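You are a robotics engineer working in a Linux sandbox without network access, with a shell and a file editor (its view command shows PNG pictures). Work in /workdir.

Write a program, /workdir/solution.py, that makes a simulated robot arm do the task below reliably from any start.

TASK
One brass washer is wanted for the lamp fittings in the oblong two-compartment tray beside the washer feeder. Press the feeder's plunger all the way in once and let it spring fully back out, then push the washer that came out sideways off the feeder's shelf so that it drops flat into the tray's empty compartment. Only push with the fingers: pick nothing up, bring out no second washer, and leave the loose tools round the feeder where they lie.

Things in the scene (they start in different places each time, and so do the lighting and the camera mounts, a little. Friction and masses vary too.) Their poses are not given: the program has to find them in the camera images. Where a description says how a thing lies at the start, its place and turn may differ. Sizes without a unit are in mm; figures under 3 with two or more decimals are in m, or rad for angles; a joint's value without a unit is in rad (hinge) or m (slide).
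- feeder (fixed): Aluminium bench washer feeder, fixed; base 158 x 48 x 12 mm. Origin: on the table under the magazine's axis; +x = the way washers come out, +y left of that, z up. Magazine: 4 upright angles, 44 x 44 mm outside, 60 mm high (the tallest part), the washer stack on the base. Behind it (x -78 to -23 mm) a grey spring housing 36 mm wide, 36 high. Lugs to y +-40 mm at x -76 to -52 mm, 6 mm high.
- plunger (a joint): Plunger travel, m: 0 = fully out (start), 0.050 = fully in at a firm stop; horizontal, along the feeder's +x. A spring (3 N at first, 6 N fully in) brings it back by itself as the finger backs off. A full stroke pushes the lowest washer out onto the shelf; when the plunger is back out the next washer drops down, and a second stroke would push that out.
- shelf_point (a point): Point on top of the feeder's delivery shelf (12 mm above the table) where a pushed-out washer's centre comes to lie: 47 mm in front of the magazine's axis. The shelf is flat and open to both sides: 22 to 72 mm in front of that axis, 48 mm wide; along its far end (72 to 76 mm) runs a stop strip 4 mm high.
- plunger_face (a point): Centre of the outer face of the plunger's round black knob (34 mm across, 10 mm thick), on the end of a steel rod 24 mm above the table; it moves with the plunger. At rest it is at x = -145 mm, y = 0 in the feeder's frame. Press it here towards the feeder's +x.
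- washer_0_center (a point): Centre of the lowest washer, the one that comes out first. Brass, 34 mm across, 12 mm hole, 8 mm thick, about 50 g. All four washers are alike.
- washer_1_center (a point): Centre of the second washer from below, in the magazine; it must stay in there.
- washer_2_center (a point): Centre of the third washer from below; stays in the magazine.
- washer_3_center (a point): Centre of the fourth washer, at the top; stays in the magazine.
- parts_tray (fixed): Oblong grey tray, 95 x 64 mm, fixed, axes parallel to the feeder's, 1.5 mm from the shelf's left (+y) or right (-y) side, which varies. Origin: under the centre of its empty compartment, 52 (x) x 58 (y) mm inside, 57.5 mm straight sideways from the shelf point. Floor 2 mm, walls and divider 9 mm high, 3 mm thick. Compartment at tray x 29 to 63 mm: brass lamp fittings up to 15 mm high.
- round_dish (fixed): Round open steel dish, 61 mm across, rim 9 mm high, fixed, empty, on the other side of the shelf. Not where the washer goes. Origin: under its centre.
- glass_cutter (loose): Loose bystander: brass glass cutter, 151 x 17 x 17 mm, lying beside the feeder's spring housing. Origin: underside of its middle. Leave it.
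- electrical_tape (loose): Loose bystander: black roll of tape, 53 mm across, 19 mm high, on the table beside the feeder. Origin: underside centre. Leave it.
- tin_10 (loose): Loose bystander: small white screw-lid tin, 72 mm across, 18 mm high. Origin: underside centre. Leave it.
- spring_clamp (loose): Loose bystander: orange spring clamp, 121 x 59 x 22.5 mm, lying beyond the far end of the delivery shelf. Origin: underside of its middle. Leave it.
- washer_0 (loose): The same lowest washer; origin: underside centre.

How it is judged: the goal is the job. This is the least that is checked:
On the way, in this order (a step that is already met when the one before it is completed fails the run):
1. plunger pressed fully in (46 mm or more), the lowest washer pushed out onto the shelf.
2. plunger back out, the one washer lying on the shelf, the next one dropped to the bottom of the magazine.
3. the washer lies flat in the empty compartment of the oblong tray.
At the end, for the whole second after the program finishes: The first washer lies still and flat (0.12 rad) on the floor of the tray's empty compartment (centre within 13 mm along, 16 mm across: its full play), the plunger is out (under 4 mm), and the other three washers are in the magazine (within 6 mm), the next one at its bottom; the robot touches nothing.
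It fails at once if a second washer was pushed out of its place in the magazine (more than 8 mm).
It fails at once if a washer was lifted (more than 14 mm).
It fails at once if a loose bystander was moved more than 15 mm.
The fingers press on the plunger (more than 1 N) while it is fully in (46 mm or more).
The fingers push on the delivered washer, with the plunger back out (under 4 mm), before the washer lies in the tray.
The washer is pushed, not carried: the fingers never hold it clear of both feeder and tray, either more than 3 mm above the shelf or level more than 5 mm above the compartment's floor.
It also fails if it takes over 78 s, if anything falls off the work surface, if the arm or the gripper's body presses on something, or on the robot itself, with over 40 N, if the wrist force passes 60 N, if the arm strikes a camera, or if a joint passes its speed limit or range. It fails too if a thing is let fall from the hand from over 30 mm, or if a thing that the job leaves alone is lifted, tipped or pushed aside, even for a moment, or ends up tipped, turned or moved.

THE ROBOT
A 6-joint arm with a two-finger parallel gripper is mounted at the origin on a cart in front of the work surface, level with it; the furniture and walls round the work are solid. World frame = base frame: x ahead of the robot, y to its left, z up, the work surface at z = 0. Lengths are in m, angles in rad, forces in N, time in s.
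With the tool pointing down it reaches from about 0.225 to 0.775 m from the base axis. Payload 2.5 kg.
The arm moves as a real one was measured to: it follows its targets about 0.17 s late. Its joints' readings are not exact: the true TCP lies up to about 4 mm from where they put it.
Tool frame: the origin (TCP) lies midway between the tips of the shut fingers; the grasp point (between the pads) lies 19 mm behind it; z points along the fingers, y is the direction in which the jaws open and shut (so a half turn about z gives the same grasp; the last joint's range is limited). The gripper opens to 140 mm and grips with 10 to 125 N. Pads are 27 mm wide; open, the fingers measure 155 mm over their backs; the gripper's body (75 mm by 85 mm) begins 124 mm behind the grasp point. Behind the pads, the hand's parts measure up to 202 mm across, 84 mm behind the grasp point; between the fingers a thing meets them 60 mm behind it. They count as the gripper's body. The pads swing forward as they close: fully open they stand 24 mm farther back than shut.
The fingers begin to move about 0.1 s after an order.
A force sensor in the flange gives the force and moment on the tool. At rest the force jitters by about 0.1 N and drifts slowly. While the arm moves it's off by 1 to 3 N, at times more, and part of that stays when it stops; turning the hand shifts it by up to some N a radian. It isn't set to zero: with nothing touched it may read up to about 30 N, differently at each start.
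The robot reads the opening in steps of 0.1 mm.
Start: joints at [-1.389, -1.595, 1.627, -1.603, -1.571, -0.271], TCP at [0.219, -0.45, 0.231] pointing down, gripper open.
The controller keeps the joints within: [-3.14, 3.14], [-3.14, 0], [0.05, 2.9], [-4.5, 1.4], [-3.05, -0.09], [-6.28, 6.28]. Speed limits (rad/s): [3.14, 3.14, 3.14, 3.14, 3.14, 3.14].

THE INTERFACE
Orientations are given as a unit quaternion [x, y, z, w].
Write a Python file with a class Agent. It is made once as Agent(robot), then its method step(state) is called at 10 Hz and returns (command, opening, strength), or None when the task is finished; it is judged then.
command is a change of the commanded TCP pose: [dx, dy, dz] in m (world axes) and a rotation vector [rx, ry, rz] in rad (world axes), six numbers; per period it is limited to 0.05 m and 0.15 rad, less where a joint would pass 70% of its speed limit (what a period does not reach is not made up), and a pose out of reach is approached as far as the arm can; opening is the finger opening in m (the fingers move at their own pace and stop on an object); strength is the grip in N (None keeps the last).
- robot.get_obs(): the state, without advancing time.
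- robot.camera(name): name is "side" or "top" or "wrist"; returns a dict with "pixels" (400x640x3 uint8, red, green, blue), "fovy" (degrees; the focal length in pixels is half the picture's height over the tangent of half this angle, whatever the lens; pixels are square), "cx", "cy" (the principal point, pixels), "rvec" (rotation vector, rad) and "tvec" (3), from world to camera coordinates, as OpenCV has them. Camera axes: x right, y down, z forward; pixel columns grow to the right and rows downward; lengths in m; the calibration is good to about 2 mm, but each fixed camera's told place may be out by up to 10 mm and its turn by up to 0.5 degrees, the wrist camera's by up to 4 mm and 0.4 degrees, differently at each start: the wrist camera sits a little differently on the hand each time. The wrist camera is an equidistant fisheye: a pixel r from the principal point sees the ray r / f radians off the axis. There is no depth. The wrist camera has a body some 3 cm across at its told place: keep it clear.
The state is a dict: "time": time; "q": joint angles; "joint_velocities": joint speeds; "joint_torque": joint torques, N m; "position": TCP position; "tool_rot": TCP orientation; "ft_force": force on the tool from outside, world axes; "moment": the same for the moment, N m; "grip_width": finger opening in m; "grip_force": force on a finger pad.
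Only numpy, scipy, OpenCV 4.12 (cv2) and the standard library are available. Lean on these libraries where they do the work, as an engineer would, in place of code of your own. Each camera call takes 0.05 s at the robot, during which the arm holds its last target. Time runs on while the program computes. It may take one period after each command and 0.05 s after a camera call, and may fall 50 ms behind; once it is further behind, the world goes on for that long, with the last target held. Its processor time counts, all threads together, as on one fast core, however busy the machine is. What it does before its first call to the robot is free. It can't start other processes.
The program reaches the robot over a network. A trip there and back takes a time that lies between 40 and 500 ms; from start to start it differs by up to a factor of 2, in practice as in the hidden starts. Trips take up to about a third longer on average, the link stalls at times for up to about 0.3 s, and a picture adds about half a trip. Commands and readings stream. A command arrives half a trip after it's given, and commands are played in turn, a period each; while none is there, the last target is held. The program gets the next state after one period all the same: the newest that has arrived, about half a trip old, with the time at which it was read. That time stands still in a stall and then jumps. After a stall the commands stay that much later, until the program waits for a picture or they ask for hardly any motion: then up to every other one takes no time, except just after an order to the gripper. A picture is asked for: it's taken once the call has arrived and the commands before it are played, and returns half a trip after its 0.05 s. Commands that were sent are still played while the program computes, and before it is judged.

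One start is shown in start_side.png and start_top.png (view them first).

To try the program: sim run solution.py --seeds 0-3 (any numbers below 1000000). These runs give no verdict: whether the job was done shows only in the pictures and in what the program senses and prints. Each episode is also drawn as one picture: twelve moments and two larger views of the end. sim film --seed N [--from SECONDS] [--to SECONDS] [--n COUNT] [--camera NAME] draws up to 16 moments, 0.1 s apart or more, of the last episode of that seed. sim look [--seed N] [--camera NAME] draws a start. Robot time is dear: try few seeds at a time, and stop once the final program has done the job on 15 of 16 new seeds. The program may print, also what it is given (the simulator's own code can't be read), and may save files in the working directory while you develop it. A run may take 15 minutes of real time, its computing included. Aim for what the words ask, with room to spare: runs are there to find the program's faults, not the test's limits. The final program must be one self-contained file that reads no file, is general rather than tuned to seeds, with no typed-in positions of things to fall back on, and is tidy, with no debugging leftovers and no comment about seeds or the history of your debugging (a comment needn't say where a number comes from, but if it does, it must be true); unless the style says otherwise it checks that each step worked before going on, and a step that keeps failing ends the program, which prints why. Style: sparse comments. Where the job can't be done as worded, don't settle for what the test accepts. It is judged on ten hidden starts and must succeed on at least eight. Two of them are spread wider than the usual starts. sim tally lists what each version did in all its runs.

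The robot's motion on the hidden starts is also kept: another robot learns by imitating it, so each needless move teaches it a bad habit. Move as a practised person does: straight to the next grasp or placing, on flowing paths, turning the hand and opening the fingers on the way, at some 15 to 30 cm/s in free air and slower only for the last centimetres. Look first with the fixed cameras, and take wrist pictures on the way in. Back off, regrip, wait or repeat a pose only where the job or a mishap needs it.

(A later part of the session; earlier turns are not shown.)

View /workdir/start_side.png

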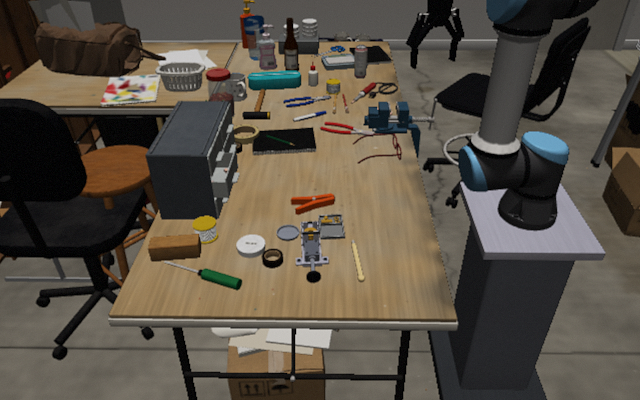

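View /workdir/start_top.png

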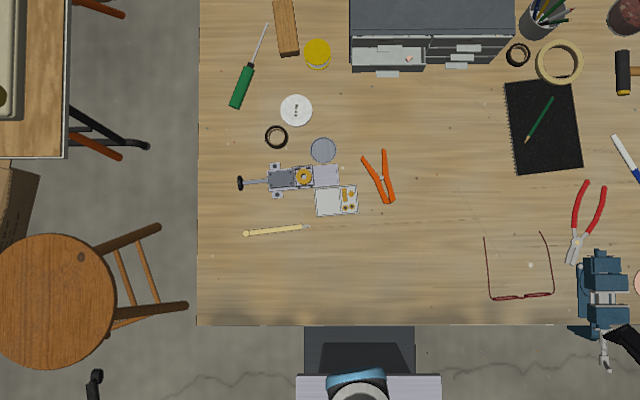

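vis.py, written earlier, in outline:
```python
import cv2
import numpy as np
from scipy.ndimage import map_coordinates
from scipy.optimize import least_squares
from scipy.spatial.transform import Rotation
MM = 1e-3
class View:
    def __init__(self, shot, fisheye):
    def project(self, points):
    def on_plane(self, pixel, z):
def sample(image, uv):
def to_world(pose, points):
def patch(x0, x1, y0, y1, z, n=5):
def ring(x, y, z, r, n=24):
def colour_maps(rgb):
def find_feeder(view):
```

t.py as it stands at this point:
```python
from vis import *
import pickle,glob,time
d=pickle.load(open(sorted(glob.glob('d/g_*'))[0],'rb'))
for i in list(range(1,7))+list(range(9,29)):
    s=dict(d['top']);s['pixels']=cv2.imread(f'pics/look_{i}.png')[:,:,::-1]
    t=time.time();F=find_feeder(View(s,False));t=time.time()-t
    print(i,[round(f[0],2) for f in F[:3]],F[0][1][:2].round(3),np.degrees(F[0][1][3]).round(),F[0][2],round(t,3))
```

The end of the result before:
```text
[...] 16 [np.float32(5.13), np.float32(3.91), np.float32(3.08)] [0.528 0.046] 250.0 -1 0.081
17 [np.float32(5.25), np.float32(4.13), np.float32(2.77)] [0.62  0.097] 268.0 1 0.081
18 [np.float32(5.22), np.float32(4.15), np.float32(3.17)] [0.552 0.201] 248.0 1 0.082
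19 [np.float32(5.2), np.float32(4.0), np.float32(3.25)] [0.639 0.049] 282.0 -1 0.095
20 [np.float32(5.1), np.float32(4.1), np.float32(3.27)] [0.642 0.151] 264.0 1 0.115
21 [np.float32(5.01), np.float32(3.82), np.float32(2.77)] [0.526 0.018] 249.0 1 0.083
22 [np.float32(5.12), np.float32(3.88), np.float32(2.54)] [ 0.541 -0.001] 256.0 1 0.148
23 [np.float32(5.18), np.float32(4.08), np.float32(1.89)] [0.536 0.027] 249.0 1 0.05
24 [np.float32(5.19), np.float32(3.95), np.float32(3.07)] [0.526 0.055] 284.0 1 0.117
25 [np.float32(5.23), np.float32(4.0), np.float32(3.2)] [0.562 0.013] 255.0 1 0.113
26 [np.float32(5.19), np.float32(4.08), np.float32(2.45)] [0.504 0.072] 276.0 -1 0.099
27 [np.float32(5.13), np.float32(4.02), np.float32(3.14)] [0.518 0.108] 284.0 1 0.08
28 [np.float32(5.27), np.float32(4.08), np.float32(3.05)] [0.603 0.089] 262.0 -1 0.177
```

```bash
cd /workdir; (cat vis.py; cat <<'E'
import pickle,time
class Agent:
    def __init__(s,r): s.r=r; s.g=s.run(); s.open=0.14; s.log=[]; s.shots=[]
    def step(s,st):
        s.st=st
        try: c=next(s.g)
        except StopIteration:
            pickle.dump(dict(log=s.log,shots=s.shots,pose=s.pose,side=s.side),open(f'/workdir/d/e_{time.time():.3f}.pkl','wb')); return None
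        s.log.append((st,s.p.copy())); return c,s.open,40
    def shot(s,n):
        c=s.r.camera(n); s.shots.append((n,c,s.r.get_obs(),s.p.copy())); return c
    def go(s,p,T,R=None):
        n=int(T*10);d=p-s.p;w=np.zeros(3) if R is None else (R*s.R.inv()).as_rotvec()
        u=np.linspace(0,1,n+1);u=np.diff(3*u**2-2*u**3)
        for k in u:
            s.p=s.p+k*d; yield np.r_[k*d,k*w]
        if R is not None:s.R=R
    def wait(s,n):
        for _ in range(n): yield np.zeros(6)
    def run(s):
        s.p=s.st['position'].copy();s.R=Rotation.from_quat(s.st['tool_rot'])
        _,s.pose,s.side=find_feeder(View(s.shot('top'),False))[0]
        s.shot('wrist'); s.open=0
        R=Rotation.from_euler('xz',[np.pi,s.pose[3]]);F=lambda *a:to_world(s.pose,np.array(a)*MM)
        yield from s.go(F(-100,0,125),3.5,R); s.shot('wrist'); yield from s.wait(4); s.shot('wrist')
        yield from s.go(F(30,-25*s.side,85),1.2); yield from s.wait(4); s.shot('wrist');s.shot('side')
        yield from s.go(F(-165,0,80),1.5); yield from s.wait(4); s.shot('wrist')
        yield from s.go(F(-190,0,8),1.2); yield from s.wait(6); s.shot('wrist')
        f0=s.st['ft_force'][2]
        for i in range(40):
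            if s.st['ft_force'][2]-f0>4:break
            s.p=s.p+[0,0,-.0004]; yield np.array([0,0,-.0004,0,0,0])
        yield from s.go(s.p+[0,0,.02],1)
E
) > ex.py; sim run ex.py --seeds 0; cat > t.py <<'E'
from vis import *
import pickle,glob
np.set_printoptions(precision=2,suppress=True,linewidth=150)
d=pickle.load(open(sorted(glob.glob('d/e_*'))[-1],'rb'))
for st,p in d['log']: print(round(st['time'],2),p*1e3,st['position']*1e3,st['ft_force'],round(st['grip_width'],4))
I=[c['pixels'][:,:,::-1] for n,c,_,_ in d['shots'][2:]]
for n,c,st,p in d['shots']: print(n,st['time'],View(c,1).eye*1e3-p*1e3)
cv2.imwrite('m.png',np.vstack([np.hstack(I[i:i+2]) for i in range(0,6,2)]))
cv2.imwrite('m2.png',cv2.resize(np.hstack([I[1][:330,200:440],I[2][:330,200:440]]),None,fx=4,fy=4,interpolation=cv2.INTER_CUBIC))
E
python3 t.py
```

View /workdir/m.png

View /workdir/m2.png

```text
seed 0: ran (16.32 s)
  peaks (forces smoothed over 0.04 s; joint_speed as a share of its limit): {'wrist_N': 19.39, 'joint_speed': 0.32}
seed 0 drawn, picture: /workdir/pics/film_3_0.png
1 run
0.0 [ 219.75 -448.34  230.94] [ 218.75 -449.62  231.2 ] [ 3.24  5.63 -9.39] 0.14
0.63 [ 222.67 -444.61  230.2 ] [ 218.75 -449.62  231.2 ] [ 3.21  5.57 -9.58] 0.14
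0.72 [ 227.4  -438.56  228.99] [ 218.75 -449.62  231.2 ] [ 3.26  5.72 -9.27] 0.14
0.85 [ 233.82 -430.36  227.35] [ 218.94 -449.4   231.15] [ 3.31  5.19 -9.35] 0.136
0.94 [ 241.81 -420.14  225.32] [ 219.55 -448.6   230.98] [ 2.86  4.27 -9.7 ] 0.1135
1.05 [ 251.26 -408.07  222.91] [ 221.66 -445.92  230.43] [ 2.71  5.03 -9.75] 0.0865
1.13 [ 262.04 -394.28  220.15] [ 224.64 -442.11  229.63] [  2.99   5.66 -10.01] 0.0656
1.23 [ 274.05 -378.93  217.09] [ 229.82 -435.57  228.36] [  2.72   4.72 -10.11] 0.0406
1.35 [ 287.17 -362.16  213.74] [ 237.96 -425.28  226.31] [  2.49   5.03 -10.2 ] 0.0114
1.46 [ 301.28 -344.13  210.14] [ 247.39 -413.37  223.95] [  3.18   4.66 -10.3 ] 0.0
1.53 [ 316.26 -324.98  206.32] [ 254.87 -403.88  222.06] [ 1.83  5.55 -9.64] 0.0
1.65 [ 332.   -304.86  202.31] [ 268.   -387.28  218.75] [ 3.92  6.28 -9.27] 0.0
1.76 [ 348.38 -283.92  198.13] [ 281.61 -370.05  215.3 ] [  3.19   5.51 -10.62] 0.0
1.86 [ 365.28 -262.31  193.82] [ 295.27 -352.74  211.84] [ 4.05  4.06 -9.8 ] 0.0
1.93 [ 382.59 -240.18  189.4 ] [ 306.11 -338.97  209.08] [ 4.49  5.37 -8.94] 0.0
2.05 [ 400.2  -217.68  184.91] [ 323.91 -316.38  204.56] [ 5.08  4.77 -9.58] 0.0
2.12 [ 417.97 -194.96  180.37] [ 334.51 -302.91  201.86] [ 2.94  4.76 -8.86] 0.0
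2.23 [ 435.81 -172.16  175.82] [ 353.71 -278.5   196.98] [ 3.58  5.62 -9.34] 0.0
2.34 [ 453.59 -149.44  171.29] [ 372.14 -255.1   192.31] [ 4.95  5.59 -9.99] 0.0
2.45 [ 471.19 -126.93  166.8 ] [ 390.95 -231.08  187.49] [ 4.19  5.77 -9.91] 0.0
2.53 [ 488.5  -104.81  162.38] [ 405.62 -212.37  183.77] [ 2.01  4.48 -8.88] 0.0
2.66 [505.41 -83.2  158.07] [ 427.78 -184.08  178.15] [ 4.67  4.72 -9.55] 0.0
2.74 [521.79 -62.26 153.89] [ 442.55 -165.18  174.4 ] [  5.19   5.64 -10.9 ] 0.0
2.85 [537.53 -42.14 149.88] [ 461.21 -141.21  169.64] [ 5.27  3.18 -9.12] 0.0
2.94 [552.51 -22.99 146.05] [ 476.56 -121.56  165.76] [ 6.52  4.99 -9.36] 0.0
3.04 [566.62  -4.96 142.46] [ 493.4  -100.02  161.49] [ 5.37  4.71 -8.37] 0.0
3.14 [579.73  11.81 139.11] [509.99 -78.75 157.28] [ 5.39  3.54 -9.41] 0.0
3.26 [591.74  27.16 136.04] [528.71 -54.72 152.5 ] [ 6.4   4.55 -9.41] 0.0
3.35 [602.53  40.95 133.29] [542.78 -36.62 148.9 ] [ 5.46  2.44 -9.09] 0.0
3.46 [611.98  53.03 130.88] [558.55 -16.33 144.86] [ 5.8   4.6  -8.81] 0.0
3.55 [619.97  63.24 128.84] [571.05  -0.22 141.64] [  6.32   2.97 -10.51] 0.0
3.66 [626.39  71.44 127.21] [584.7   17.38 138.12] [  5.84   3.06 -10.25] 0.0
3.76 [631.11  77.49 126.  ] [596.09  32.09 135.16] [ 6.69  3.31 -9.05] 0.0
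3.85 [634.04  81.22 125.26] [605.41  44.16 132.72] [ 6.52  3.05 -9.13] 0.0
3.96 [635.04  82.5  125.  ] [614.95  56.47 130.24] [ 6.19  3.68 -9.58] 0.0
4.06 [635.04  82.5  125.  ] [622.17  65.85 128.34] [ 6.55  3.57 -8.89] 0.0
4.46 [635.04  82.5  125.  ] [634.63  82.03 125.05] [  6.43   2.91 -10.02] 0.0
4.59 [635.04  82.5  125.  ] [634.94  82.41 125.  ] [ 6.54  2.88 -9.89] 0.0
4.69 [635.04  82.5  125.  ] [635.01  82.47 125.  ] [ 6.    2.71 -9.67] 0.0
4.79 [633.6   80.33 124.21] [635.03  82.49 125.  ] [ 6.07  2.54 -9.74] 0.0
5.21 [629.64  74.31 122.04] [635.04  82.5  125.  ] [ 6.13  2.76 -9.96] 0.0
5.3 [623.66  65.23 118.75] [635.04  82.5  125.  ] [ 6.25  2.97 -9.99] 0.0
5.41 [616.15  53.84 114.63] [634.68  81.92 124.8 ] [ 6.26  3.43 -9.62] 0.0
5.5 [607.64  40.92 109.95] [633.2   79.72 123.96] [ 6.43  3.27 -9.91] 0.0
5.6 [598.61  27.23 105.  ] [629.79  74.43 122.08] [ 6.46  3.98 -9.18] 0.0
5.71 [589.59  13.54 100.05] [623.92  65.41 118.85] [ 7.95  2.86 -8.97] 0.0
5.79 [581.08   0.62  95.37] [618.17  56.55 115.68] [ 7.46  3.04 -8.99] 0.0
5.9 [573.57 -10.76  91.25] [610.44  44.76 111.44] [ 6.72  2.46 -8.63] 0.0
6.01 [567.59 -19.85  87.96] [601.95  31.78 106.77] [ 7.06  4.69 -9.37] 0.0
6.11 [563.62 -25.86  85.79] [593.38  18.72 102.05] [ 6.85  3.83 -9.2 ] 0.0
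6.2 [562.19 -28.04  85.  ] [585.6    6.94  97.78] [ 7.08  3.24 -9.17] 0.0
6.31 [562.19 -28.04  85.  ] [577.19  -5.74  93.17] [ 5.71  3.13 -9.66] 0.0
6.4 [562.19 -28.04  85.  ] [571.2  -14.69  89.91] [ 6.36  2.92 -9.96] 0.0
6.47 [562.19 -28.04  85.  ] [567.39 -20.37  87.82] [ 6.    3.74 -9.16] 0.0
6.59 [562.19 -28.04  85.  ] [563.85 -25.6   85.9 ] [  6.41   3.43 -10.01] 0.0
6.7 [563.44 -25.86  84.94] [562.67 -27.36  85.27] [ 7.05  4.04 -9.52] 0.0
7.42 [566.94 -19.75  84.76] [562.19 -28.04  85.  ] [  6.26   4.28 -10.06] 0.0
7.53 [572.35 -10.29  84.48] [562.19 -28.04  84.99] [ 6.49  4.26 -9.79] 0.0
7.63 [579.33   1.89  84.12] [562.47 -27.55  84.98] [ 6.51  3.92 -9.67] 0.0
7.74 [587.53  16.19  83.7 ] [563.86 -25.19  84.93] [ 6.36  3.59 -9.78] 0.0
7.83 [596.59  32.01  83.24] [566.23 -21.05  84.81] [ 6.18  2.78 -9.13] 0.0
7.94 [606.17  48.74  82.75] [571.02 -12.88  84.55] [ 5.73  2.66 -9.33] 0.0
8.04 [615.93  65.78  82.25] [577.25  -2.16  84.3 ] [ 6.35  3.21 -9.88] 0.0
8.14 [625.51  82.51  81.76] [584.86  10.96  83.94] [ 5.48  2.47 -9.26] 0.0
8.24 [634.58  98.33  81.3 ] [593.48  25.87  83.53] [ 6.15  2.57 -9.08] 0.0
8.32 [642.77 112.63  80.88] [601.17  39.23  83.15] [ 6.39  0.71 -8.65] 0.0
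8.43 [649.75 124.81  80.52] [611.52  57.22  82.63] [ 5.72  1.91 -9.46] 0.0
8.54 [655.16 134.26  80.24] [621.84  75.24  82.11] [ 6.57  3.47 -9.76] 0.0
8.63 [658.67 140.38  80.06] [630.22  89.95  81.66] [  6.5    1.85 -10.64] 0.0
8.73 [659.91 142.55  80.  ] [638.67 104.81  81.21] [ 7.86  3.46 -9.24] 0.0
8.82 [659.91 142.55  80.  ] [645.48 116.87  80.82] [  6.43   3.63 -10.79] 0.0
8.94 [659.91 142.55  80.  ] [652.44 129.25  80.41] [ 5.62  2.6  -9.78] 0.0
9.0 [659.91 142.55  80.  ] [655.08 133.94  80.26] [ 6.29  2.75 -9.04] 0.0
9.13 [659.91 142.55  80.  ] [658.57 140.25  80.02] [ 6.47  3.22 -9.46] 0.0
9.24 [660.1  143.01  78.58] [659.51 141.92  79.97] [ 6.22  3.   -9.39] 0.0
9.69 [660.62 144.26  74.67] [659.91 142.55  80.  ] [ 6.69  3.19 -9.38] 0.0
9.8 [661.41 146.16  68.75] [659.91 142.56  80.  ] [ 6.47  3.05 -9.56] 0.0
9.89 [662.39 148.54  61.33] [659.98 142.65  79.72] [ 5.94  2.34 -9.12] 0.0
9.99 [663.51 151.24  52.92] [660.24 143.13  78.25] [ 5.94  2.79 -9.07] 0.0
10.07 [664.7 154.1  44. ] [660.58 143.94  75.73] [ 6.19  3.49 -8.86] 0.0
10.19 [665.88 156.96  35.08] [661.37 145.79  69.98] [ 6.69  3.73 -8.69] 0.0
10.29 [667.   159.66  26.67] [662.05 147.63  64.14] [ 6.71  2.5  -8.98] 0.0
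10.4 [667.98 162.04  19.25] [663.11 149.97  56.94] [ 6.32  3.75 -8.89] 0.0
10.5 [668.77 163.94  13.33] [664.17 152.57  48.79] [ 6.55  3.18 -8.48] 0.0
10.59 [669.29 165.2    9.42] [665.2  155.11  40.87] [ 7.02  3.4  -8.7 ] 0.0
10.68 [669.48 165.65   8.  ] [666.13 157.4   33.72] [ 6.75  2.86 -8.59] 0.0
10.79 [669.48 165.65   8.  ] [667.31 160.37  24.43] [ 5.53  2.33 -9.13] 0.0
10.9 [669.48 165.65   8.  ] [668.21 162.67  17.21] [ 7.15  3.24 -9.55] 0.0
10.97 [669.48 165.65   8.  ] [668.7  163.91  13.35] [ 6.98  2.7  -9.79] 0.0
11.09 [669.48 165.65   8.  ] [669.14 165.08   9.68] [ 6.47  3.01 -9.79] 0.0
11.19 [669.48 165.65   8.  ] [669.33 165.47   8.49] [ 5.97  3.16 -9.78] 0.0
11.3 [669.48 165.65   8.  ] [669.43 165.6    8.13] [ 5.99  2.82 -9.64] 0.0
11.4 [669.48 165.65   7.6 ] [669.46 165.63   8.03] [ 5.7   2.77 -9.35] 0.0
11.82 [669.48 165.65   7.2 ] [669.47 165.65   8.  ] [ 6.26  2.99 -9.43] 0.0
11.93 [669.48 165.65   6.8 ] [669.48 165.65   8.  ] [ 5.49  2.83 -9.67] 0.0
12.03 [669.48 165.65   6.4 ] [669.49 165.65   7.89] [  5.76   2.58 -10.13] 0.0
12.12 [669.48 165.65   6.  ] [669.48 165.65   7.63] [ 6.39  3.01 -9.87] 0.0
12.22 [669.48 165.65   5.6 ] [669.48 165.65   7.28] [ 5.84  3.26 -9.84] 0.0
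12.32 [669.48 165.65   5.2 ] [669.48 165.65   6.91] [ 6.13  3.32 -9.95] 0.0
12.4 [669.48 165.65   4.8 ] [669.48 165.65   6.59] [ 5.65  3.41 -9.35] 0.0
12.52 [669.48 165.65   4.4 ] [669.48 165.65   6.15] [ 6.57  3.4  -9.91] 0.0
12.62 [669.48 165.65   4.  ] [669.48 165.65   5.78] [ 6.56  3.39 -9.22] 0.0
12.72 [669.48 165.65   3.6 ] [669.48 165.65   5.36] [ 6.39  3.73 -9.25] 0.0
12.82 [669.48 165.65   3.2 ] [669.48 165.65   4.99] [ 6.68  3.55 -9.74] 0.0
12.92 [669.48 165.65   2.8 ] [669.48 165.65   4.6 ] [ 6.55  3.17 -9.43] 0.0
13.0 [669.48 165.65   2.4 ] [669.48 165.65   4.29] [ 6.98  3.14 -9.31] 0.0
13.1 [669.48 165.65   2.  ] [669.48 165.65   3.89] [ 7.01  3.45 -9.57] 0.0
13.22 [669.48 165.65   1.6 ] [669.48 165.65   3.43] [ 6.78  3.16 -9.02] 0.0
13.31 [669.48 165.65   1.2 ] [669.48 165.65   3.06] [ 6.76  2.97 -9.28] 0.0
13.41 [669.48 165.65   0.8 ] [669.48 165.65   2.67] [ 6.21  2.84 -9.21] 0.0
13.52 [669.48 165.65   0.4 ] [669.48 165.65   2.23] [ 6.08  3.67 -8.79] 0.0
13.62 [669.48 165.65   0.  ] [669.48 165.65   1.82] [ 6.31  3.33 -9.12] 0.0
13.72 [669.48 165.65  -0.4 ] [669.48 165.65   1.39] [ 5.89  2.85 -9.25] 0.0
13.82 [669.48 165.65   0.16] [669.53 165.64   1.28] [ 3.52  2.59 -2.62] 0.0
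13.93 [669.48 165.65   1.68] [669.57 165.63   1.22] [1.21 2.   2.19] 0.0
14.03 [669.48 165.65   3.92] [669.61 165.63   1.16] [-1.42  1.89  6.47] 0.0
14.09 [669.48 165.65   6.64] [669.63 165.63   1.13] [-2.64  1.65  8.34] 0.0
14.21 [669.48 165.65   9.6 ] [669.59 165.64   1.21] [-0.1   2.06  3.17] 0.0
14.32 [669.48 165.65  12.56] [669.49 165.66   1.5 ] [ 6.08  3.4  -9.28] 0.0
14.41 [669.48 165.65  15.28] [669.45 165.64   2.76] [ 6.67  2.98 -9.51] 0.0
14.52 [669.48 165.65  17.52] [669.46 165.65   5.25] [ 6.39  3.32 -9.64] 0.0
14.62 [669.48 165.65  19.04] [669.47 165.65   8.23] [  6.5    2.59 -10.56] 0.0
14.71 [669.48 165.65  19.6 ] [669.48 165.65  10.63] [  6.49   3.32 -10.34] 0.0
top 0.2083 [ 250.79  548.26 1138.2 ]
wrist 0.5583 [ 17.82 -73.93 222.82]
wrist 4.375 [-46.42 -67.02 223.7 ]
wrist 5.1 [-43.5  -62.37 222.82]
wrist 7.0083 [-43.45 -62.31 222.85]
side 7.3417 [ -45.91 1165.91  755.99]
wrist 9.5917 [-43.55 -62.44 222.81]
wrist 11.6917 [-43.5  -62.37 222.82]
```

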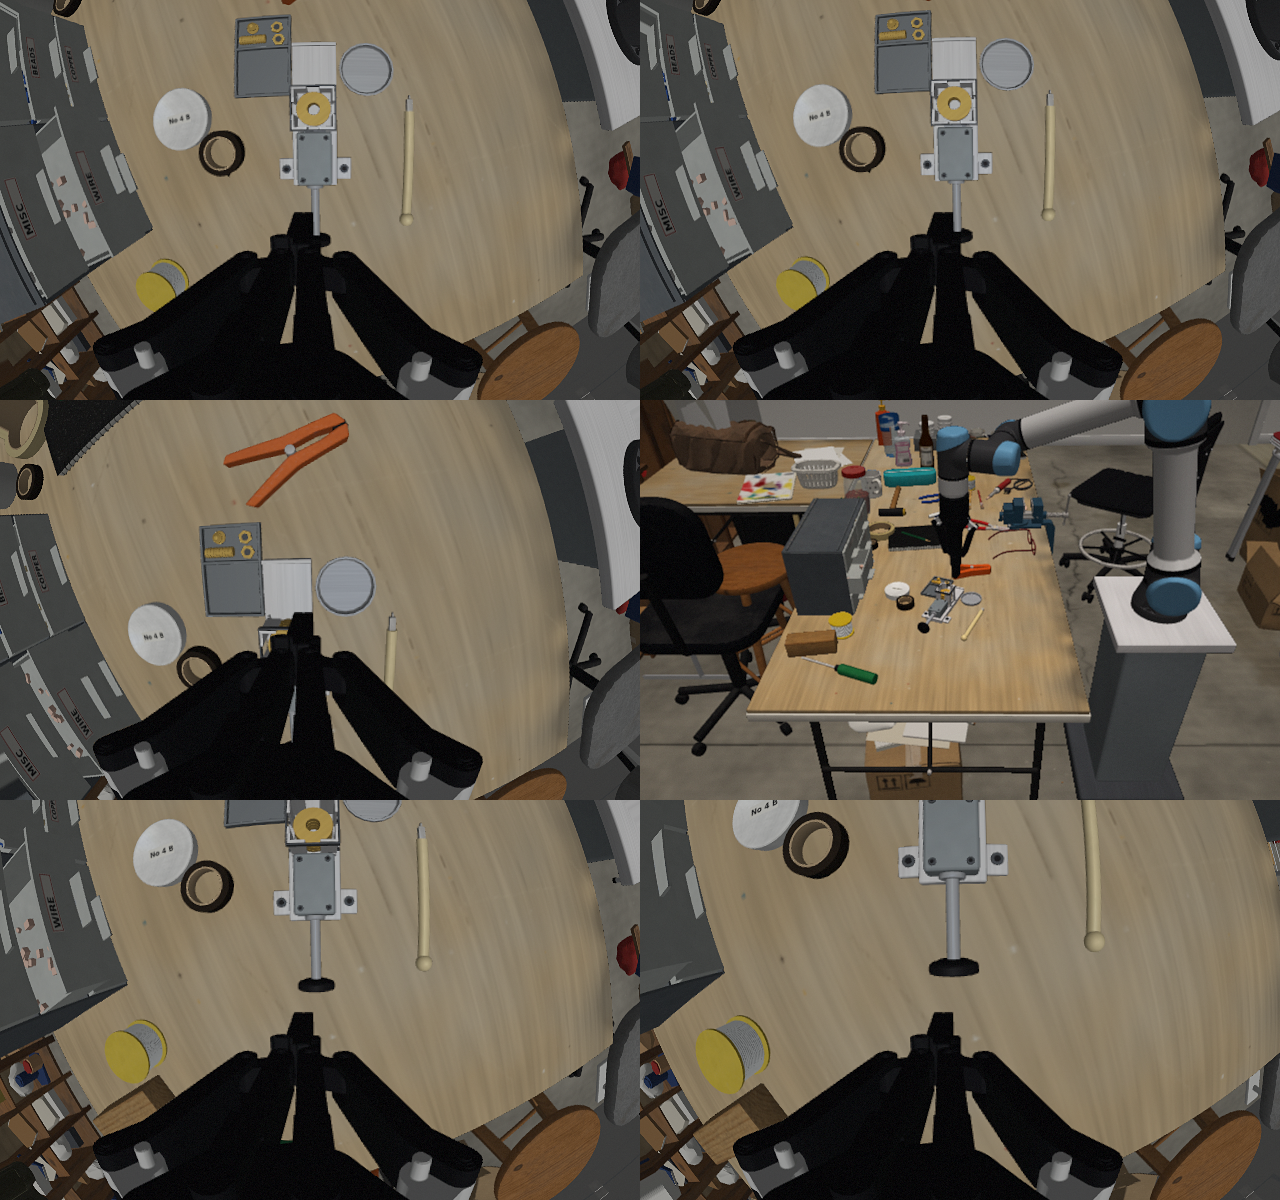

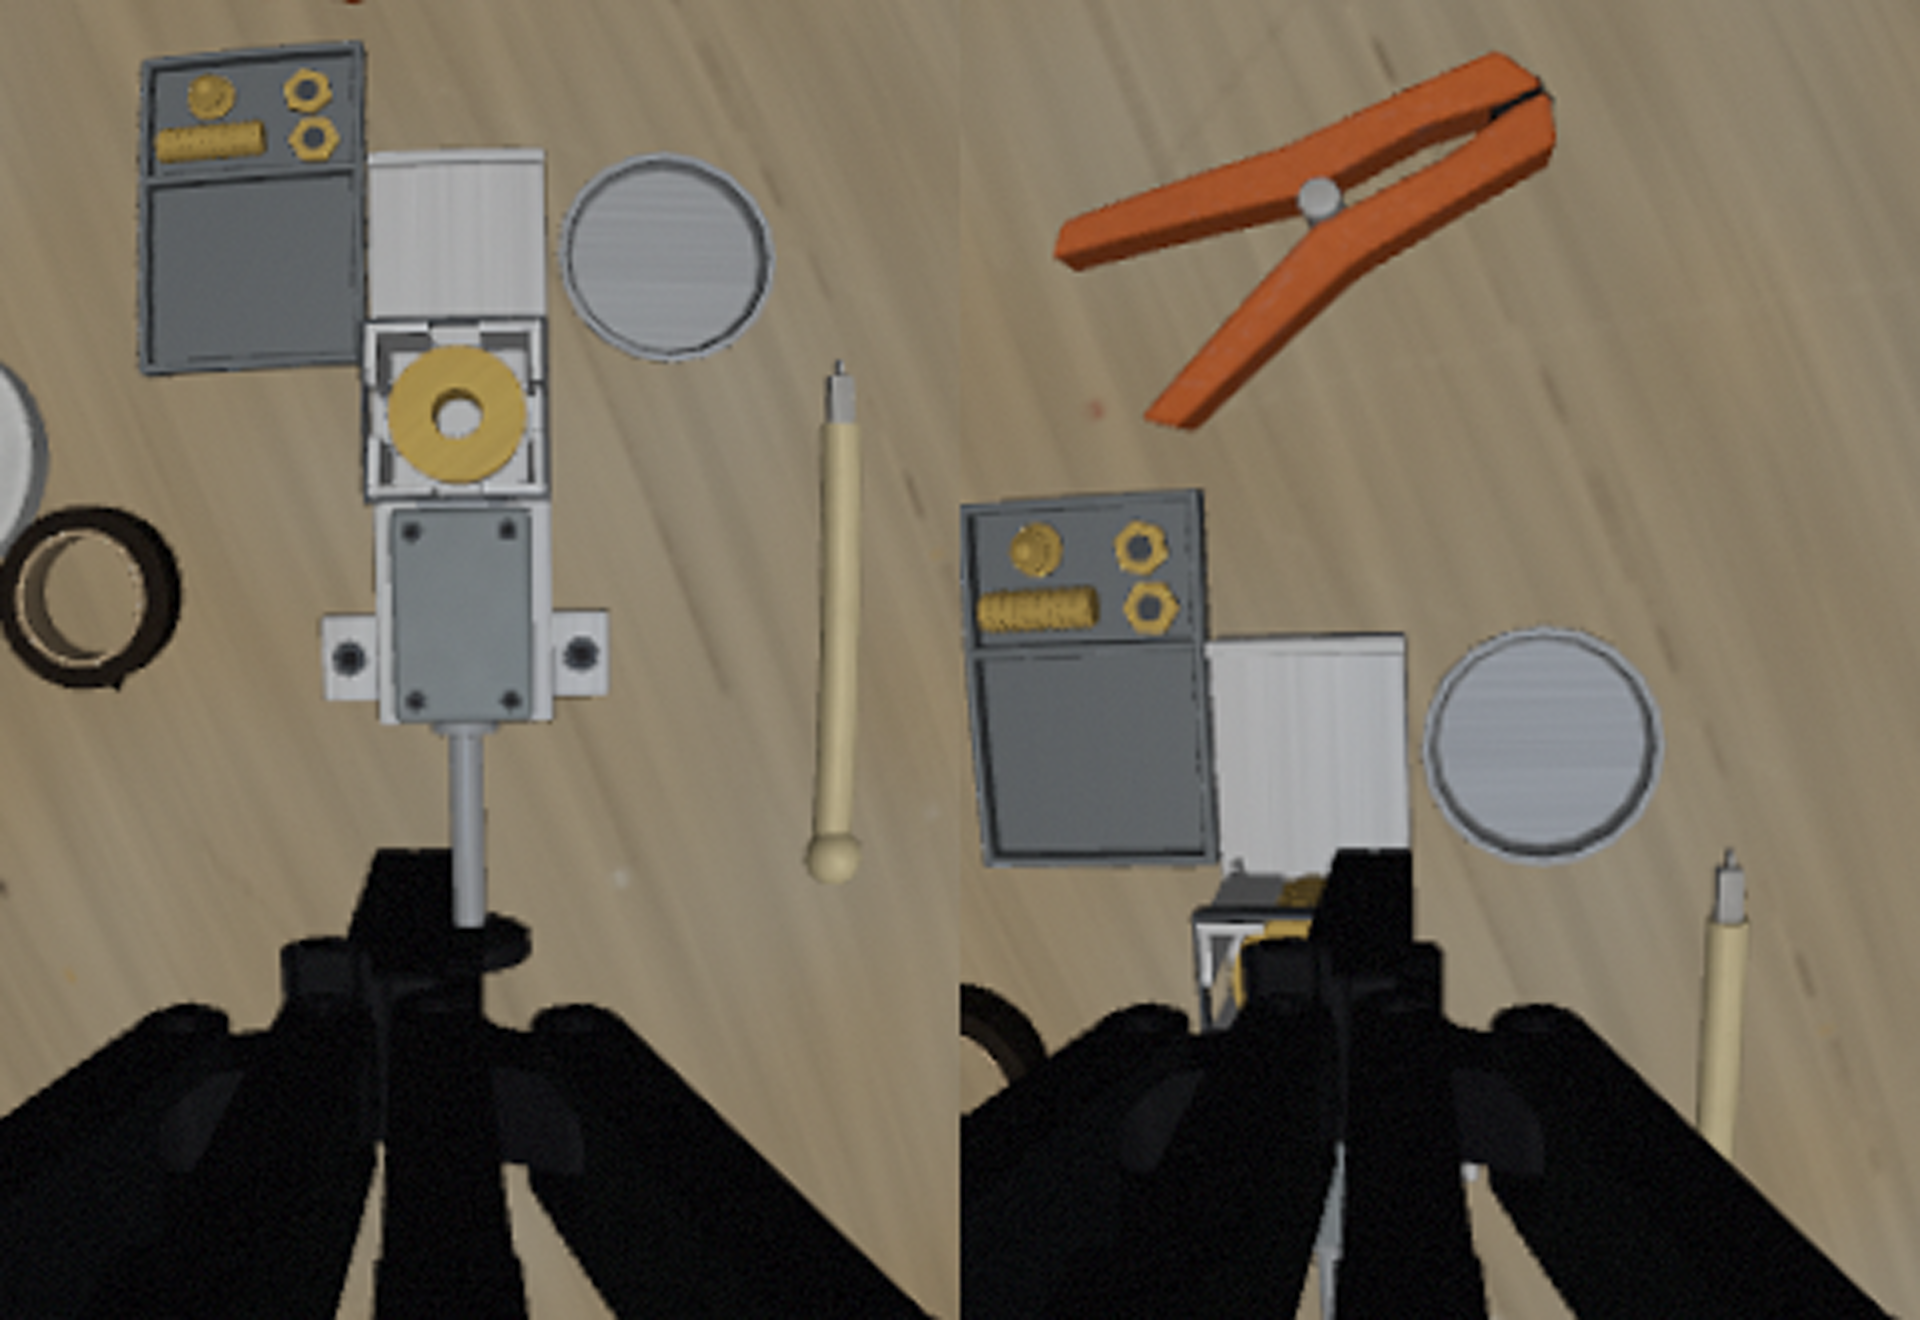

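```bash
cd /workdir; cat >> vis.py <<'E'

def edge_points(segments, spacing=2.0):
    """Points, unit tangents and outward directions along (start, end, outward) segments given in mm."""
    rows = []
    for a, b, out in segments:
        a, b = np.array(a, float), np.array(b, float)
        length = np.linalg.norm(b - a)
        for s in np.linspace(0, 1, max(3, int(length / spacing))):
            rows.append([(a + s * (b - a)) * MM, (b - a) / length, out])
    return np.array(rows)

def fit_outline(image, project, outline, sigma, reaches, contrast):
    """Parameters of project(params, points) that lay the outline on the image's low-to-high edges.

    sigma is the prior spread of each parameter; also returns the share of the outline that was matched.
    """
    points, along, outward = outline[:, 0], outline[:, 1], outline[:, 2]
    x = np.zeros(len(sigma))
    for reach in reaches:
        uv = project(x, points)
        tangent = project(x, points + MM * along) - uv
        tangent /= np.linalg.norm(tangent, axis=1, keepdims=True)
        normal = tangent[:, ::-1] * [1, -1]
        normal *= np.sign(np.sum(normal * (project(x, points + MM * outward) - uv), 1))[:, None]
        steps = np.arange(-reach - 1, reach + 1.01, 0.25)
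        line = uv[:, None] + steps[:, None] * normal[:, None]
        profile = np.mean([sample(image, line + k * tangent[:, None]) for k in (-1, 0, 1)], 0)
        rise = profile[:, 8:] - profile[:, :-8]
        peak = rise.max(1)
        steps = steps[4:-4]
        weight = np.clip(rise - 0.5 * peak[:, None], 0, None) * (abs(steps - steps[rise.argmax(1), None]) < 2)
        offset = (weight * steps).sum(1) / (weight.sum(1) + 1e-9)
        seen = (peak > contrast) & np.all((uv > 4) & (uv < np.array(image.shape[::-1]) - 5), 1)
        def residuals(p):
            return np.sum((project(p, points) - uv) * normal, 1) - offset
        x = least_squares(lambda p: np.r_[residuals(p)[seen], 0.3 * p / sigma], x, x_scale=sigma,
                          loss="cauchy", f_scale=max(0.4, reach / 5), max_nfev=8).x
    global dbg; dbg=(project(x,points),uv+offset[:,None]*normal,residuals(x),seen)
    return x, np.mean(seen & (abs(residuals(x)) < 1))

def finger_outline():
    segments = []
    for s in (1, -1):
        segments += [((13.5, 71 * s, -24), (13.5, 76.5 * s, -24), (1, 0, 1)),
                     ((11, 70 * s, -24), (-11, 70 * s, -24), (0, -s, 1)),
                     ((13.5, 77.5 * s, -28), (13.5, 77.5 * s, -58), (1, s, 0)),
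                     ((-13.5, 70 * s, -28), (-13.5, 70 * s, -58), (-1, -s, 0))]
    return edge_points(segments, 1.5)

def feeder_outline(eye, side):
    """Where the feeder and the tray meet the bench in a picture taken from eye (feeder frame)."""
    def wall(a, b, out, height):
        z = 0 if np.dot(eye[:2] / MM - a, out) > 0 else height
        return (*a, z), (*b, z), (*out, 0)
    segments = [wall((76, -21), (76, 21), (1, 0), 16),
                wall((21, 89.5 * side), (110, 89.5 * side), (0, side), 9),
                wall((113, 29 * side), (113, 86 * side), (1, 0), 9),
                wall((18, 42 * side), (18, 86 * side), (-1, 0), 9),
                wall((84, 25.5 * side), (110, 25.5 * side), (0, -side), 9),
                wall((62, -24 * side), (72, -24 * side), (0, -side), 12)]
    for s in (1, -1):
        segments += [wall((-74, 40 * s), (-54, 40 * s), (0, s), 6),
                     wall((-76, 29 * s), (-76, 38 * s), (-1, 0), 6),
                     wall((-52, 29 * s), (-52, 38 * s), (1, 0), 6),
                     wall((-48, 24 * s), (-30, 24 * s), (0, s), 12),
                     ((-125, 4 * s, 24), (-95, 4 * s, 24), (0, s, 0))]
    return edge_points(segments)
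E
cat > t.py <<'E'
import vis
from vis import *
import pickle,glob,time
np.set_printoptions(precision=2,suppress=True,linewidth=150)
def draw(v,box,k=6):
    x0,y0,x1,y1=box
    im=cv2.resize(np.uint8((v.rgb[y0:y1,x0:x1,::-1]/255)**.7*255),None,fx=k,fy=k,interpolation=cv2.INTER_CUBIC)
    for P,c in((vis.dbg[1],(0,255,0)),(vis.dbg[0],(0,0,255))):
        for p in P[vis.dbg[3]]: cv2.circle(im,tuple(np.int32((p-[x0,y0]+.5)*k)),1,c,-1)
    return im
O=[]
for f in sorted(glob.glob('d/g_*'))[::-1]:
    d=pickle.load(open(f,'rb'));st=d['st'];v=View(d['wrist'],1);R=Rotation.from_quat(st['tool_rot'])
    pr=lambda p,P:v.project(R.apply(P-p[:3])+st['position'])
    t=time.time();x,q=fit_outline(v.rgb.mean(2),pr,finger_outline(),np.full(3,.004),(10,5,2,2),15);print(x*1e3,q,time.time()-t,np.median(abs(vis.dbg[2])))
    print(vis.dbg[2])
    O.append(draw(v,(150,200,450,300)))
cv2.imwrite('m.png',np.vstack(O))
d=pickle.load(open(sorted(glob.glob('d/e_*'))[0],'rb'));O=[]
for n,c,st,p in d['shots'][2:]:
    if n!='wrist':continue
    v=View(c,1);R=Rotation.from_quat(st['tool_rot']);v.eye=v.eye+R.apply(x)
    pose=d['pose']
    eye=Rotation.from_euler('z',-pose[3]).apply(v.eye-pose[:3])
    im=v.rgb[...,0].astype(float)-v.rgb[...,2]
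    t=time.time();y,q=fit_outline(im,lambda p,P:v.project(to_world(pose+p,P)),feeder_outline(eye,d['side']),np.array([.02,.02,.004,.05]),(16,8,3,2),12)
    print((pose+y)*1e3,y*1e3,q,time.time()-t,np.median(abs(vis.dbg[2][vis.dbg[3]])))
    O.append(draw(v,(190,0,390,260),5))
    if len(O)==2:print(vis.dbg[2])
cv2.imwrite('m2.png',np.hstack(O[1:3]))
E
python3 t.py
```

View /workdir/m.png

View /workdir/m2.png

```text
[2.03 3.03 0.46] 0.6403508771929824 0.04795026779174805 0.2937753494638595
[-0.93 -1.17 -0.97 -0.3  -0.18 -0.08  0.02  0.12  0.23 -0.36 -0.54 -0.39 -0.27 -0.11  0.01  0.14  0.25  0.16  0.11  0.04 -0.02 -0.1  -0.19 -0.24
 -0.24  0.02  0.28  0.5   0.47  0.38  0.29  0.2   0.14  0.1   0.03 -0.05 -0.13  1.49  1.48  1.42  1.44  1.37  1.36  1.3   1.23  1.23  1.41  1.43
  1.46  1.41  1.41  1.35  1.36  1.47  1.47  1.44  1.37 -0.36 -0.79 -0.55  0.05  0.12  0.1   0.09  0.21  0.23  0.21  0.19  0.21  0.41  0.56 -1.87
 -1.3  -0.64  0.2   0.22  0.22  0.23  0.22  0.21  0.17  0.16  0.15  0.14  0.14  0.13  0.13  0.14  0.14  0.19  0.21  0.21  0.22  0.22  1.61  1.57
 -1.08  0.    0.85  1.29  1.38  1.4   1.43  1.45  1.46  1.47  1.47  1.46  1.45  1.46  1.49  1.54  1.57  1.59]
[ 2.2  -0.51  1.21] 0.7105263157894737 0.04442191123962402 0.8010731994028204
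[-0.31 -0.36 -0.33  0.19  0.27 -0.46 -0.4  -0.24 -0.09  0.07  0.22  0.36  0.48  0.32 -0.49 -0.48 -0.34  0.42  0.39  0.36  0.32  0.27  0.23  0.19
  0.18  0.17  0.15  0.12  0.06 -0.01 -0.07 -0.11 -0.12 -0.11 -0.07 -0.06 -0.08  1.38  1.26  1.32  1.32  1.49  1.52  1.5   1.55  1.64  1.62  1.55
  1.53  1.53  1.65  1.66  1.59  1.58  1.62  1.71  1.67  0.16 -0.01  0.26  0.02  0.01 -0.03  0.06  0.19  0.16  0.24  0.28 -1.7  -1.03 -0.58 -0.06
  0.29 -0.18  0.86  0.82  0.84  0.83  0.76  0.85  0.96  0.86  0.79  0.89  0.89  0.82  0.91  1.01  0.99  1.07  1.15  1.11  1.1   1.05  0.58  0.84
  0.99  1.04  1.01  1.04  1.09  1.03  0.92  0.89  0.92  0.87  0.77  0.74  0.81  0.9   0.97  1.    0.98  0.97]
[ 592.06   -7.27   -1.91 4337.63] [-4.71  2.62 -1.91 17.94] 0.967741935483871 0.04771065711975098 0.11428148317276254
[ 592.1    -7.3    -1.94 4338.  ] [-4.67  2.59 -1.94 18.31] 0.9769585253456221 0.04665803909301758 0.11469482801627996
[ 0.08  0.06  0.01 -0.04  0.02  0.09  0.06 -0.   -0.01 -0.07 -0.11 -0.15 -0.07  0.04  0.03  0.01  0.04 -0.01 -0.07 -0.09 -0.01  0.03  0.03 -0.02
  0.02 -0.08 -0.1   0.    0.04  0.04  0.    0.01 -0.03 -0.06  0.01  0.12  0.12  0.07 -0.01 -0.07 -0.04  0.06  0.13  0.1   0.02  0.06  0.05  0.05
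  0.11  0.14  0.07  0.08  0.09  0.06  0.08  0.09  0.08  0.08  0.13  0.15  0.04  0.05  0.17  0.14  0.16  0.03  0.1   0.2   0.17  0.13  0.11  0.09
  0.07  0.05  0.09  0.22  0.21  0.09  0.01 -0.01  0.02  0.04  0.13  0.16  0.03 -0.    0.03  0.1   0.09 -0.01 -0.1   0.    0.1   0.44  0.38  0.25
  0.27  0.34  0.35  0.4   0.41  0.39  0.31  0.13  0.14  0.26  0.38  0.47  0.56  0.63  0.68  0.68  0.54  0.37  0.37  0.27  0.35  0.33  0.36  0.4
  0.36  0.35  0.35  0.31  0.26  0.31  0.28  0.16  0.14  0.12  0.07  0.03 -0.01 -0.1  -0.17 -0.24 -0.21 -0.29 -0.28 -0.19 -0.19 -0.3  -0.13 -0.26
 -0.24 -0.2  -0.11  0.4   0.33  0.31  0.3   0.04  0.07  0.04  0.15  0.16  0.05  0.06  0.13  0.13 -0.58 -0.04  0.01  0.19 -0.77 -0.53 -0.36 -0.35
 -0.27 -0.28 -0.46 -0.44 -0.41 -0.37 -0.34  0.08 -0.13 -0.11 -0.09 -0.08 -0.07 -0.06 -0.06 -0.04  0.14 -0.1  -0.13 -0.1  -0.    0.46  0.47  0.56
  0.57  0.    0.02  0.01 -0.03 -0.01 -0.01 -0.02 -0.05 -0.05 -0.42 -0.42 -0.36 -0.22 -0.23 -0.3  -0.33 -0.38 -0.39 -0.44 -0.37 -0.3  -0.35 -0.4
 -0.43]
[ 592.88   -7.28   -1.66 4335.28] [-3.89  2.6  -1.66 15.59] 0.6866359447004609 0.04611921310424805 0.0895308699788365
[ 591.37   -7.46   -0.79 4333.31] [-5.4   2.43 -0.79 13.62] 0.5391705069124424 0.04922604560852051 0.1363711484870324
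[ 590.88   -7.79   -1.76 4333.05] [-5.89  2.1  -1.76 13.36] 0.3225806451612903 0.05508589744567871 0.18234707669156835
```

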